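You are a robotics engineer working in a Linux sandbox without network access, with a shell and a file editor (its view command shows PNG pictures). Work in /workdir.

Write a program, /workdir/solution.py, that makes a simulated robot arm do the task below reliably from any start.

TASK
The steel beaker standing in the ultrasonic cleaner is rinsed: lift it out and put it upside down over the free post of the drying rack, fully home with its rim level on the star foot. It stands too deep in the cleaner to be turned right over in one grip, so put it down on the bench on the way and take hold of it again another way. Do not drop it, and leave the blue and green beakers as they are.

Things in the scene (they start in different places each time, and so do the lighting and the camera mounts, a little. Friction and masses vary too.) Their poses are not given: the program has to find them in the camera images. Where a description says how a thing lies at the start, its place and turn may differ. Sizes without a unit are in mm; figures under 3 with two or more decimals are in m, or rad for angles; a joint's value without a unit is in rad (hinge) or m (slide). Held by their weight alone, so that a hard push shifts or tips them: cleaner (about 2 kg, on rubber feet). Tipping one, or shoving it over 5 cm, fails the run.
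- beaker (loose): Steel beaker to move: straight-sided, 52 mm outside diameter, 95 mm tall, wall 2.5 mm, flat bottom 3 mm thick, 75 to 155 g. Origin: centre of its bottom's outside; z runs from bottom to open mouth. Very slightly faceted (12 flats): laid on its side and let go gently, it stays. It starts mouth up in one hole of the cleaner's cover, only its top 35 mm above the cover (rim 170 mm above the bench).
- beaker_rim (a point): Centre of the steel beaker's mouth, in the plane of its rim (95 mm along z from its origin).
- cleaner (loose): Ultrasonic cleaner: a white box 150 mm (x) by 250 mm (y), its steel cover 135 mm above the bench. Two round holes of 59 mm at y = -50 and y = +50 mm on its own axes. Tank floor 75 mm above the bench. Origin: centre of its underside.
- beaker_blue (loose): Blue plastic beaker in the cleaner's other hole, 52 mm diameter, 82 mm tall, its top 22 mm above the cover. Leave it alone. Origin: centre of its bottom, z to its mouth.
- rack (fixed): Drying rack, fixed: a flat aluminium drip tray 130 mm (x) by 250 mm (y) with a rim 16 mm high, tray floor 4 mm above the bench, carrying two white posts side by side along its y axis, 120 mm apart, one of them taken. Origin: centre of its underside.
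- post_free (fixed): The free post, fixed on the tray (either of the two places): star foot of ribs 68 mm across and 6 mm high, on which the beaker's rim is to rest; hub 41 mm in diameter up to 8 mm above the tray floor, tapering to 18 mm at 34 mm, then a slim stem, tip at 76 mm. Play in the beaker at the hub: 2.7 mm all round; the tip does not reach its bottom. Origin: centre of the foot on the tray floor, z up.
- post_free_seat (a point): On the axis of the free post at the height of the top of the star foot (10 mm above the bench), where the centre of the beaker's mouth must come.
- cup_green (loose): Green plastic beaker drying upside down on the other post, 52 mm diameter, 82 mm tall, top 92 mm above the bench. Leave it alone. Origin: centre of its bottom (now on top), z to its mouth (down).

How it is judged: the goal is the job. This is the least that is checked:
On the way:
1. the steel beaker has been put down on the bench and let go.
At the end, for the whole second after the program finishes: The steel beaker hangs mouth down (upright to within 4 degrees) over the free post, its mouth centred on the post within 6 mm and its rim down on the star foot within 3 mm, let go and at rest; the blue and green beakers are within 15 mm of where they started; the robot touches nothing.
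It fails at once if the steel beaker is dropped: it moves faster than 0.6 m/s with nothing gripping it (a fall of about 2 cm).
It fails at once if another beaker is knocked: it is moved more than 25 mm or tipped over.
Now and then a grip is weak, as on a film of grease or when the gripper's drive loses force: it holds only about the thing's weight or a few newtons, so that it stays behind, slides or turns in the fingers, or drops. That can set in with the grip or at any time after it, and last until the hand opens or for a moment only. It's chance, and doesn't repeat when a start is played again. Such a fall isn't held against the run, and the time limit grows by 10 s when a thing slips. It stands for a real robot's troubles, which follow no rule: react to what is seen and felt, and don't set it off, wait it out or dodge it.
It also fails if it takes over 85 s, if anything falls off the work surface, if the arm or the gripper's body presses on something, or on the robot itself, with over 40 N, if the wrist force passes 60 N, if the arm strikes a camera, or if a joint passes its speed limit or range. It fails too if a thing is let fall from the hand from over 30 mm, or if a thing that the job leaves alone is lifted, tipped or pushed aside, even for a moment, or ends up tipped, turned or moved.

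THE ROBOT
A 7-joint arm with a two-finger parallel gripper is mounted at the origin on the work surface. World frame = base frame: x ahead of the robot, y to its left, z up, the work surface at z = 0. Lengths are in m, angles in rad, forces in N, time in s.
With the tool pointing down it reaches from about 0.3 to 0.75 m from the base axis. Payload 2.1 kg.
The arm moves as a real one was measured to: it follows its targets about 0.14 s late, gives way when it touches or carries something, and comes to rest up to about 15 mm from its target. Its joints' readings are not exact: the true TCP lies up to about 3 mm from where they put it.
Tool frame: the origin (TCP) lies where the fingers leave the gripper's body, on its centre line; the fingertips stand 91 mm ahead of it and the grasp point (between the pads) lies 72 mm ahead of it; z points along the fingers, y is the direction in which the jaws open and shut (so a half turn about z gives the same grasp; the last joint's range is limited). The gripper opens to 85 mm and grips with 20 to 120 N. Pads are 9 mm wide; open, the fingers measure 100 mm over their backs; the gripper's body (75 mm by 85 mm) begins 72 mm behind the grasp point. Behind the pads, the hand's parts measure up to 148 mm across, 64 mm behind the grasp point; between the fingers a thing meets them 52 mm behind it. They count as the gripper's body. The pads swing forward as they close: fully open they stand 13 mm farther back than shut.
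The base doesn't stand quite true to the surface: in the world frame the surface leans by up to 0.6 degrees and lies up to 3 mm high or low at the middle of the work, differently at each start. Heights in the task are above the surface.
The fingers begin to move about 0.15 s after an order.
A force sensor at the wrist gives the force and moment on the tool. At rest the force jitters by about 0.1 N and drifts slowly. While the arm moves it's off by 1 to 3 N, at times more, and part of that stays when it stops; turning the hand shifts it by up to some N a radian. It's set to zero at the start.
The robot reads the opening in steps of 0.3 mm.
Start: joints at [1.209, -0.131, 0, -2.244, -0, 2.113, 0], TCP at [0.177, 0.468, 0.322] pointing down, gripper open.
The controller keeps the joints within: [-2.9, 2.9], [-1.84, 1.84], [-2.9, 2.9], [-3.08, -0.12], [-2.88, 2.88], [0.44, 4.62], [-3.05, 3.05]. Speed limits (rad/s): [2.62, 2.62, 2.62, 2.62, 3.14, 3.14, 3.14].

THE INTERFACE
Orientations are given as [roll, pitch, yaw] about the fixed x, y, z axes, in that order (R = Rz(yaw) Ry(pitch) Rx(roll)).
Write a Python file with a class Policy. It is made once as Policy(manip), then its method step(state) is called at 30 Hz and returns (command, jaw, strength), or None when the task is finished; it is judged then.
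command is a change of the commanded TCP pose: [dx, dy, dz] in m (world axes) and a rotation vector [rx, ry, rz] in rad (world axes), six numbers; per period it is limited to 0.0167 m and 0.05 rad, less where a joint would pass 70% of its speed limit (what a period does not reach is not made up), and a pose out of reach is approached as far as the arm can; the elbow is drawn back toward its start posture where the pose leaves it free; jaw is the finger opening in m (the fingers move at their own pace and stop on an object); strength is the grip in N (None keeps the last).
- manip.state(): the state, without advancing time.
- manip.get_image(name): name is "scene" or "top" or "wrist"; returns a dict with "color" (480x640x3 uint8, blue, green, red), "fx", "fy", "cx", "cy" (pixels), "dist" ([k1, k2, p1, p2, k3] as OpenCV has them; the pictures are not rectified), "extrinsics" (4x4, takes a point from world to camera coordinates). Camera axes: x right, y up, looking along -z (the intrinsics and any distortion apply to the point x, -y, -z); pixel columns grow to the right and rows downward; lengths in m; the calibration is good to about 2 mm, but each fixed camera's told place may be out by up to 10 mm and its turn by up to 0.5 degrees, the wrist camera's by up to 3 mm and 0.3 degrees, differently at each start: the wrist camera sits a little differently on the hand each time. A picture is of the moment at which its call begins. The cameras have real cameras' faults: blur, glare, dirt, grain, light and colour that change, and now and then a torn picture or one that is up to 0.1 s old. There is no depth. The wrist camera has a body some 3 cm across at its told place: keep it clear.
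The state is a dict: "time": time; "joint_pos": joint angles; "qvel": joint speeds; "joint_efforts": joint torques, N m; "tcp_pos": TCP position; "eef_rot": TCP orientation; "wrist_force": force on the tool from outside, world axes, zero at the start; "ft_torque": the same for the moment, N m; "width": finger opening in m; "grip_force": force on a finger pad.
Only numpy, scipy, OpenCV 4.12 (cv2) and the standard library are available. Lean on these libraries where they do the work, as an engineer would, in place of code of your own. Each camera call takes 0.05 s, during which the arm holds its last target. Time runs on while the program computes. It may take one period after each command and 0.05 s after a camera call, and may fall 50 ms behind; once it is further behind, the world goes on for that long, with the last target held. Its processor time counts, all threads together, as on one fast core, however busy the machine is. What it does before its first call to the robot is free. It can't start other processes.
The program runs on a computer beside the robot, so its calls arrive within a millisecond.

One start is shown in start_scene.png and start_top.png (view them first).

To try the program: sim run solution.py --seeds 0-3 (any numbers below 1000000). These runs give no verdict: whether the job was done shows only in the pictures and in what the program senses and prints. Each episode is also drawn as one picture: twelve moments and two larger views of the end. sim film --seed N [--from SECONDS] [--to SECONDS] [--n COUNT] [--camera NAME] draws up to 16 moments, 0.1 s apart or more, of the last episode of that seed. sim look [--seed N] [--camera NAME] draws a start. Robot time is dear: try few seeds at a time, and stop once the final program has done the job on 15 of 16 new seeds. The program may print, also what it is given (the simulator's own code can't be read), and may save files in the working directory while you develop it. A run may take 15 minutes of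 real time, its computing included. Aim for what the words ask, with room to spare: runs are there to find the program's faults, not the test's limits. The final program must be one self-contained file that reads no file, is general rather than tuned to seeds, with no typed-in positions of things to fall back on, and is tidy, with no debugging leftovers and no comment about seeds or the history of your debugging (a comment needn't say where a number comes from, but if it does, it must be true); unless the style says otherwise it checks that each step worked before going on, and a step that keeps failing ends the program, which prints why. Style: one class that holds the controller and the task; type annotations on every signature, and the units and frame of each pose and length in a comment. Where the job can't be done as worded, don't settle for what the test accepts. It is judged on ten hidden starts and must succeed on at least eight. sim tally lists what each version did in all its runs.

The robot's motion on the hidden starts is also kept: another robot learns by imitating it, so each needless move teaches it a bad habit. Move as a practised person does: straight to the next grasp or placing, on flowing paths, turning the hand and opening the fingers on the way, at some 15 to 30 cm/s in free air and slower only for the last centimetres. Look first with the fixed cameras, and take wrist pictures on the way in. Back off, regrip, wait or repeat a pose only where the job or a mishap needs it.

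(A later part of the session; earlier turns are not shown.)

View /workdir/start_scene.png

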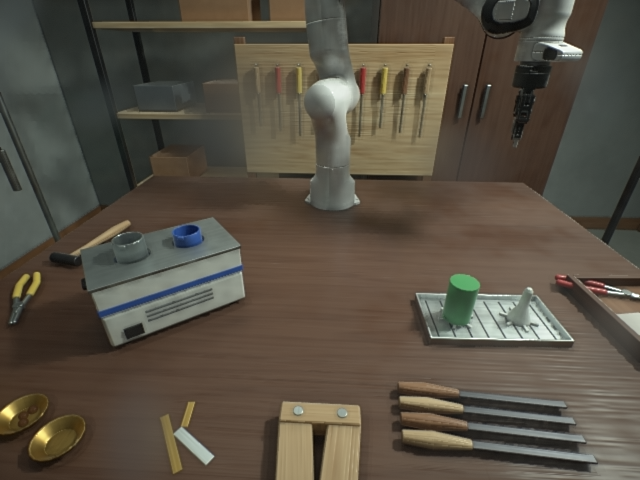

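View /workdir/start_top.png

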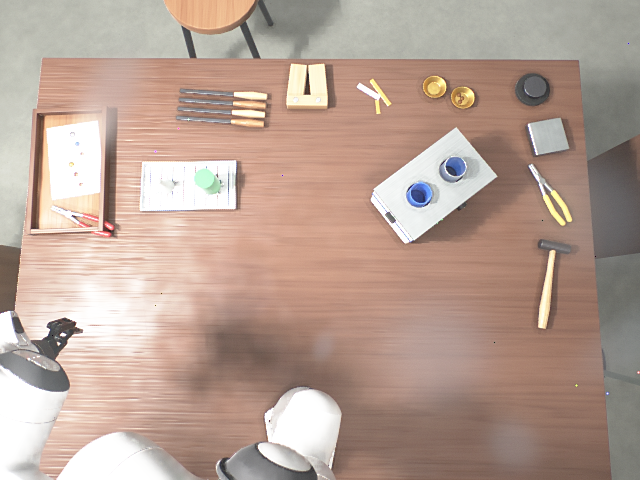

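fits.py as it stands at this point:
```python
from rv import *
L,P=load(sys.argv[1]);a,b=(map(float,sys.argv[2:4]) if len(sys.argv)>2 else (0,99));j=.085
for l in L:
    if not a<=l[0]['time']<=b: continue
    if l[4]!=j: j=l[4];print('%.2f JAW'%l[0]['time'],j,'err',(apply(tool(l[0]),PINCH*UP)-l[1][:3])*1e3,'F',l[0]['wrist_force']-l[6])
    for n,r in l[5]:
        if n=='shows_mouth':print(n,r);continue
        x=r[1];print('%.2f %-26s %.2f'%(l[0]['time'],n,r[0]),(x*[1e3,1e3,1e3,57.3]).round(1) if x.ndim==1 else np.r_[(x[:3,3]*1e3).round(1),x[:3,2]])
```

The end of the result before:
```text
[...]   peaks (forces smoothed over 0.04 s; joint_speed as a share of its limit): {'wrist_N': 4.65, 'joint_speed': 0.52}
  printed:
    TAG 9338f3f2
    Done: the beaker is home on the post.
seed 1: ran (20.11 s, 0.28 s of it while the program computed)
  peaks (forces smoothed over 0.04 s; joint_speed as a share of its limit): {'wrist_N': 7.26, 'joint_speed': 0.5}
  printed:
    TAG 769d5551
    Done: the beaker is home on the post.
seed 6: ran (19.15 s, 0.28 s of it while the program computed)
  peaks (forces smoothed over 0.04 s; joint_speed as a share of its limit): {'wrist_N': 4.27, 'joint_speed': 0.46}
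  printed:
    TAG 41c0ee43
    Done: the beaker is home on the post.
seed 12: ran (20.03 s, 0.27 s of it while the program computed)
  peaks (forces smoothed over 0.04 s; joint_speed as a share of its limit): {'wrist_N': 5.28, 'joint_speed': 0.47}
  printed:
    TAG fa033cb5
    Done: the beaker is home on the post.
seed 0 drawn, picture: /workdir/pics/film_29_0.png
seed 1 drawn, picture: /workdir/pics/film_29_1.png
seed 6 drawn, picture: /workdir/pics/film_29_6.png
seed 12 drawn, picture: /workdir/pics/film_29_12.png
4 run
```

```bash
cd /workdir; for s in 0 1 6 12; do echo == $s; python3 fits.py $s; done; python3 rv.py 1
```

View /workdir/pics/film_29_1.png

View /workdir/a.png

```text
== 0
3.10 fit_holder_cleaner_outline 0.50 [ 439.9 -291.     1.6    0.     0.     1. ]
3.10 fit_sunk                   0.52 [ 426.2 -339.4  124.6    0.     0.     1. ]
3.38 fit_holder_cleaner_outline 0.63 [ 438.2 -286.8    5.3    0.     0.     1. ]
3.38 fit_sunk                   0.38 [ 425.3 -335.1  127.3    0.     0.     1. ]
3.67 fit_holder_cleaner_outline 0.63 [ 438.6 -288.3    3.8    0.     0.     1. ]
3.67 fit_sunk                   0.28 [ 425.5 -336.6  124.4    0.     0.     1. ]
3.95 fit_holder_cleaner_outline 0.65 [ 439.  -288.1    2.1    0.     0.     1. ]
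3.95 fit_sunk                   0.39 [ 425.6 -336.2  124.3    0.     0.     1. ]
4.23 fit_holder_cleaner_outline 0.67 [ 439.  -288.3    1.6    0.     0.     1. ]
4.23 fit_sunk                   0.41 [ 425.6 -336.4  124.     0.     0.     1. ]
4.63 JAW 0.0 err [-0.043  1.547  1.656] F [-0.243  0.418 -0.245]
5.22 fit_held                   0.34 [ 20.6  -0.4 102.1 -42.4]
5.57 fit_held                   0.49 [ 16.6   0.2  87.8 -36.7]
5.92 fit_held                   0.35 [ 22.3  -0.1  97.3 -42. ]
6.27 fit_held                   0.14 [ 22.6   0.3  98.8 -42.3]
6.58 fit_held                   0.33 [ 21.1   0.3 100.5 -43.4]
6.90 fit_held                   0.43 [ 21.7  -0.1 100.3 -44.1]
7.22 fit_held                   0.46 [ 22.1   0.2 101.3 -44.7]
7.57 fit_held                   0.45 [ 21.9   0.1 100.8 -44.8]
7.92 fit_held                   0.42 [ 22.    0.1 101.3 -44.8]
8.27 fit_held                   0.47 [ 22.1   0.  101.4 -44.9]
8.62 fit_held                   0.41 [ 22.1   0.1 101.7 -44.9]
9.15 JAW 0.085 err [ 0.535 -0.216  1.   ] F [-1.288 -1.408  5.449]
11.00 fit_resting                0.50 [354.4    24.3    32.9    -0.404  -0.915  -0.008]
11.28 fit_resting                0.50 [355.9    24.8    32.8    -0.402  -0.916  -0.008]
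11.57 fit_resting                0.48 [345.6    30.5    32.4    -0.393  -0.919  -0.011]
11.85 fit_resting                0.54 [354.4    26.9    28.7    -0.389  -0.921  -0.008]
12.13 fit_resting                0.53 [355.9    25.5    26.6    -0.396  -0.918  -0.003]
12.42 fit_resting                0.47 [356.2    25.2    27.3    -0.398  -0.917   0.001]
12.78 JAW 0.0 err [ 0.572 -0.376 -0.346] F [-0.465 -0.099 -0.349]
13.37 fit_held                   0.47 [ -18.3   -0.3   91.4 -136.1]
13.72 fit_held                   0.46 [ -18.2   -0.3   92.  -135.9]
14.07 fit_held                   0.44 [ -18.    -0.3   92.7 -135.5]
14.42 fit_held                   0.48 [ -18.2   -0.5   92.1 -136.3]
14.73 fit_held                   0.48 [ -18.4   -0.5   91.3 -137. ]
14.73 fit_holder_post_outline    0.01 [419.6 262.6  10.    0.    0.    1. ]
15.05 fit_held                   0.56 [ -18.1   -0.6   92.3 -136.3]
15.05 fit_holder_post_outline    0.19 [444.1 219.4  13.1   0.    0.    1. ]
15.37 fit_held                   0.69 [ -17.9   -0.4   92.5 -136.2]
15.37 fit_holder_post_outline    0.48 [439.5 236.2  15.    0.    0.    1. ]
15.72 fit_held                   0.70 [ -17.7   -0.3   92.7 -136.4]
15.72 fit_holder_post_outline    0.45 [438.3 236.   15.2   0.    0.    1. ]
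16.07 fit_held                   0.67 [ -18.    -0.4   92.2 -136.3]
16.07 fit_holder_post_outline    0.52 [438.1 235.5  14.3   0.    0.    1. ]
16.42 fit_held                   0.56 [ -17.9   -0.3   92.3 -136.4]
16.42 fit_holder_post_outline    0.56 [438.1 235.4  14.5   0.    0.    1. ]
17.18 JAW 0.085 err [0.12  0.031 1.   ] F [-1.302 -1.524  4.661]
18.55 fit_resting                0.63 [437.9   233.9    62.3     0.003   0.012  -1.   ]
== 1
3.09 fit_holder_cleaner_outline 0.65 [ 547.7 -232.2    2.     0.     0.     1. ]
3.09 fit_sunk                   0.54 [ 572.1 -279.1  124.3    0.     0.     1. ]
3.38 fit_holder_cleaner_outline 0.66 [ 547.7 -232.1    2.1    0.     0.     1. ]
3.38 fit_sunk                   0.48 [ 571.8 -277.8  122.9    0.     0.     1. ]
3.66 fit_holder_cleaner_outline 0.65 [ 548.1 -232.5    1.1    0.     0.     1. ]
3.66 fit_sunk                   0.55 [ 572.1 -279.   120.8    0.     0.     1. ]
3.94 fit_holder_cleaner_outline 0.67 [ 548.2 -232.9    0.1    0.     0.     1. ]
3.94 fit_sunk                   0.58 [ 571.8 -277.7  121.5    0.     0.     1. ]
4.22 fit_holder_cleaner_outline 0.73 [ 548.7 -233.5   -0.1    0.     0.     1. ]
4.22 fit_sunk                   0.63 [ 571.9 -278.1  121.6    0.     0.     1. ]
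4.62 JAW 0.0 err [-0.114  0.922  1.887] F [ 0.286 -0.245  0.437]
5.21 fit_held                   0.39 [ 23.6   1.5 105.5 -43.8]
5.56 fit_held                   0.44 [ 20.7   3.1 101.9 -42.9]
5.91 fit_held                   0.51 [ 21.3   2.7 100.  -44.5]
6.26 fit_held                   0.51 [ 21.    2.8  99.7 -44.4]
6.58 fit_held                   0.46 [ 21.4   2.8 100.6 -44.4]
6.89 fit_held                   0.50 [ 21.4   2.7 100.5 -44.2]
7.21 fit_held                   0.41 [ 20.9   2.8  99.8 -43.8]
7.56 fit_held                   0.46 [ 20.3   2.8  98.5 -43.5]
7.91 fit_held                   0.47 [ 20.7   2.7  99.7 -44.5]
8.26 fit_held                   0.50 [ 20.7   2.7  99.9 -44.5]
8.61 fit_held                   0.52 [ 20.8   2.7  99.7 -44.6]
8.96 fit_held                   0.51 [ 20.8   2.7  99.7 -44.6]
9.39 JAW 0.085 err [ 0.712 -0.084  1.   ] F [-1.321 -1.25   6.281]
11.24 fit_resting                0.51 [358.9    83.6    28.1    -0.252  -0.968   0.   ]
11.53 fit_resting                0.52 [360.     84.3    27.     -0.25   -0.968   0.008]
11.81 fit_resting                0.42 [357.3    85.7    23.3    -0.232  -0.973   0.002]
12.09 fit_resting                0.57 [358.9    86.4    30.8    -0.248  -0.969   0.002]
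12.38 fit_resting                0.43 [358.1    84.4    24.5    -0.238  -0.971   0.004]
12.66 fit_resting                0.48 [359.2    84.8    25.6    -0.245  -0.97   -0.004]
12.99 JAW 0.0 err [1.668 0.861 1.437] F [ 0.295 -0.274 -0.062]
13.57 fit_held                   0.38 [ -18.7    1.3   93.9 -135.6]
13.93 fit_held                   0.41 [ -18.7    1.4   94.2 -135.6]
14.28 fit_held                   0.43 [ -18.3    1.9   94.9 -135.5]
14.62 fit_held                   0.38 [ -18.3    1.7   95.2 -135.4]
14.94 fit_held                   0.48 [ -18.3    1.2   95.  -134.5]
14.94 fit_holder_post_outline    0.46 [552.8 206.5   9.    0.    0.    1. ]
15.26 fit_held                   0.45 [ -18.5    1.    94.9 -135.4]
15.26 fit_holder_post_outline    0.42 [553.9 206.6   8.6   0.    0.    1. ]
15.57 fit_held                   0.46 [ -18.4    1.2   95.3 -135.6]
15.57 fit_holder_post_outline    0.45 [553.6 206.2   8.6   0.    0.    1. ]
15.93 fit_held                   0.43 [ -18.4    0.9   95.2 -135.4]
15.93 fit_holder_post_outline    0.44 [553.9 205.8   8.    0.    0.    1. ]
16.27 fit_held                   0.34 [ -18.5    0.8   95.2 -135.4]
16.27 fit_holder_post_outline    0.48 [552.8 205.7   7.2   0.    0.    1. ]
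16.62 fit_held                   0.32 [ -18.5    1.3   95.2 -135.4]
16.62 fit_holder_post_outline    0.49 [552.1 205.6   7.7   0.    0.    1. ]
17.39 JAW 0.085 err [ 0.149 -0.005  1.   ] F [-1.384 -0.746  7.043]
18.76 fit_resting                0.54 [553.7   205.1    55.7    -0.013   0.012  -1.   ]
== 6
2.80 fit_holder_cleaner_outline 0.54 [ 499.4 -247.9    2.2    0.     0.     1. ]
2.80 fit_sunk                   0.45 [ 499.7 -198.7  124.6    0.     0.     1. ]
3.08 fit_holder_cleaner_outline 0.59 [ 498.3 -245.     5.5    0.     0.     1. ]
3.08 fit_sunk                   0.36 [ 498.6 -195.1  128.2    0.     0.     1. ]
3.37 fit_holder_cleaner_outline 0.62 [ 498.1 -244.4    4.8    0.     0.     1. ]
3.37 fit_sunk                   0.31 [ 498.2 -194.5  127.4    0.     0.     1. ]
3.65 fit_holder_cleaner_outline 0.70 [ 498.  -243.5    3.8    0.     0.     1. ]
3.65 fit_sunk                   0.45 [ 497.7 -193.4  127.4    0.     0.     1. ]
3.93 fit_holder_cleaner_outline 0.70 [ 498.  -243.6    3.4    0.     0.     1. ]
3.93 fit_sunk                   0.51 [ 497.7 -194.   126.6    0.     0.     1. ]
4.30 JAW 0.0 err [-0.153  1.128  1.616] F [-0.112  0.227  0.097]
4.88 fit_held                   0.41 [ 22.3  -0.5 100.9 -44.6]
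5.23 fit_held                   0.44 [ 22.3  -0.5 100.9 -44.5]
5.58 fit_held                   0.47 [ 22.4  -0.6 100.8 -44.6]
5.93 fit_held                   0.42 [ 22.1  -0.3 101.2 -44.2]
6.25 fit_held                   0.46 [ 22.3  -0.5 100.9 -44.3]
6.57 fit_held                   0.42 [ 22.5  -0.6 101.1 -44.1]
6.88 fit_held                   0.43 [ 22.4  -0.3 101.2 -44.9]
7.23 fit_held                   0.45 [ 22.4  -0.3 101.2 -45. ]
7.58 fit_held                   0.44 [ 22.3  -0.3 101.1 -45. ]
7.93 fit_held                   0.48 [ 22.1  -0.4 101.  -44.8]
8.28 fit_held                   0.48 [ 22.2  -0.4 101.1 -45. ]
8.75 JAW 0.085 err [0.652 0.539 1.   ] F [-1.071  0.04   5.105]
10.47 fit_resting                0.44 [478.9   204.4    26.1    -0.114  -0.993   0.001]
10.75 fit_resting                0.46 [481.8   204.8    22.1    -0.084  -0.996   0.002]
11.03 fit_resting                0.32 [479.4   202.8    19.5    -0.063  -0.998   0.002]
11.32 fit_resting                0.42 [478.2   204.4    28.1    -0.082  -0.997   0.003]
11.60 fit_resting                0.36 [478.    204.6    28.3    -0.074  -0.997   0.003]
12.07 JAW 0.0 err [2.048 0.183 0.555] F [-0.513 -0.467 -0.162]
12.65 fit_held                   0.33 [ -17.6   -0.4   92.6 -135.2]
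13.00 fit_held                   0.34 [ -17.8   -0.3   92.3 -135.4]
13.35 fit_held                   0.35 [ -17.6   -0.1   92.6 -135.3]
13.70 fit_held                   0.39 [ -17.5   -0.2   93.4 -134.9]
14.02 fit_held                   0.39 [ -17.5   -0.3   93.5 -135.4]
14.02 fit_holder_post_outline    0.45 [650.7 218.6  10.5   0.    0.    1. ]
14.33 fit_held                   0.44 [ -17.6   -0.5   93.  -135.6]
14.33 fit_holder_post_outline    0.44 [649.7 218.2  11.2   0.    0.    1. ]
14.65 fit_held                   0.53 [ -17.7   -0.2   92.8 -135.9]
14.65 fit_holder_post_outline    0.54 [649.2 217.7  11.2   0.    0.    1. ]
15.00 fit_held                   0.52 [ -17.9   -0.3   92.6 -136. ]
15.00 fit_holder_post_outline    0.55 [648.3 216.9  11.4   0.    0.    1. ]
15.35 fit_held                   0.47 [ -17.9   -0.3   92.5 -136. ]
15.35 fit_holder_post_outline    0.60 [647.8 216.2  11.7   0.    0.    1. ]
15.70 fit_held                   0.42 [ -17.8   -0.    92.9 -135.9]
15.70 fit_holder_post_outline    0.64 [647.6 215.9  11.9   0.    0.    1. ]
16.43 JAW 0.085 err [ 0.094 -0.007  1.   ] F [-1.59  -1.578  7.165]
17.80 fit_resting                0.52 [647.7   214.6    59.2    -0.      0.014  -1.   ]
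== 12
3.45 fit_holder_cleaner_outline 0.66 [ 557.5 -373.3    7.5    0.     0.     1. ]
3.45 fit_sunk                   0.53 [ 533.1 -417.1  129.8    0.     0.     1. ]
3.73 fit_holder_cleaner_outline 0.65 [ 557.8 -372.9    7.5    0.     0.     1. ]
3.73 fit_sunk                   0.50 [ 533.3 -416.5  128.6    0.     0.     1. ]
4.02 fit_holder_cleaner_outline 0.64 [ 558.  -371.8    7.8    0.     0.     1. ]
4.02 fit_sunk                   0.56 [ 533.5 -416.2  128.     0.     0.     1. ]
4.30 fit_holder_cleaner_outline 0.67 [ 558.9 -372.7    6.3    0.     0.     1. ]
4.30 fit_sunk                   0.54 [ 533.9 -415.1  128.6    0.     0.     1. ]
4.58 fit_holder_cleaner_outline 0.71 [ 559.3 -372.4    6.6    0.     0.     1. ]
4.58 fit_sunk                   0.56 [ 534.1 -415.4  129.     0.     0.     1. ]
4.98 JAW 0.0 err [0.093 0.761 2.083] F [ 0.191 -0.302 -0.046]
5.57 fit_held                   0.44 [ 20.5   1.2 102.4 -41.9]
5.92 fit_held                   0.47 [ 20.6   1.2 101.9 -42.3]
6.27 fit_held                   0.48 [ 18.6   1.7  96.4 -44.3]
6.62 fit_held                   0.50 [ 21.4   1.6 100.3 -44.3]
6.93 fit_held                   0.42 [ 22.1   2.  102.  -43.7]
7.25 fit_held                   0.40 [  5.7   2.  120.  -14.9]
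7.57 fit_held                   0.41 [ 22.2   2.  100.7 -43.5]
7.92 fit_held                   0.41 [ 21.7   1.  101.6 -44.5]
8.27 fit_held                   0.43 [ 21.9   1.1 101.8 -44.5]
8.62 fit_held                   0.46 [ 21.8   1.3 101.5 -44.5]
8.97 fit_held                   0.42 [ 21.8   1.4 101.4 -44.6]
9.60 JAW 0.085 err [0.847 0.215 1.   ] F [-0.852  0.311  4.633]
11.32 fit_resting                0.45 [ 501.6   -117.5     27.3     -0.659   -0.752    0.004]
11.60 fit_resting                0.51 [ 501.    -117.3     31.3     -0.658   -0.753    0.004]
11.88 fit_resting                0.43 [ 498.1   -114.6     21.4     -0.656   -0.755    0.003]
12.17 fit_resting                0.46 [ 500.3   -114.8     27.5     -0.658   -0.753    0.004]
12.45 fit_resting                0.52 [ 501.    -115.2     27.8     -0.653   -0.757    0.003]
12.92 JAW 0.0 err [ 0.461 -1.219  1.745] F [-0.194 -0.262  0.024]
13.50 fit_held                   0.44 [ -16.4    0.6   93.  -134.3]
13.85 fit_held                   0.43 [ -16.5    0.7   92.7 -134.6]
14.20 fit_held                   0.56 [ -16.5    1.    92.3 -134.6]
14.55 fit_held                   0.56 [ -17.     1.    91.8 -135.5]
14.87 fit_held                   0.56 [ -16.9    1.    92.1 -135.3]
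14.87 fit_holder_post_outline    0.22 [558.8  89.    9.9   0.    0.    1. ]
15.18 fit_held                   0.57 [ -16.8    0.9   92.3 -135.2]
15.18 fit_holder_post_outline    0.34 [558.4  87.3  10.1   0.    0.    1. ]
15.50 fit_held                   0.70 [ -16.6    0.9   92.4 -135.2]
15.50 fit_holder_post_outline    0.63 [557.8  87.3  11.    0.    0.    1. ]
15.85 fit_held                   0.68 [ -16.4    1.    92.7 -135.2]
15.85 fit_holder_post_outline    0.50 [557.1  89.2   5.2   0.    0.    1. ]
16.20 fit_held                   0.63 [ -16.5    1.    92.3 -135.3]
16.20 fit_holder_post_outline    0.58 [556.4  86.8   9.3   0.    0.    1. ]
16.55 fit_held                   0.61 [ -16.6    1.    92.2 -135.3]
16.55 fit_holder_post_outline    0.60 [556.3  86.4  10.1   0.    0.    1. ]
17.32 JAW 0.085 err [0.001 0.522 1.   ] F [-2.082 -0.508  6.131]
18.68 fit_resting                0.64 [556.4    86.4    57.6     0.002   0.005  -1.   ]
```

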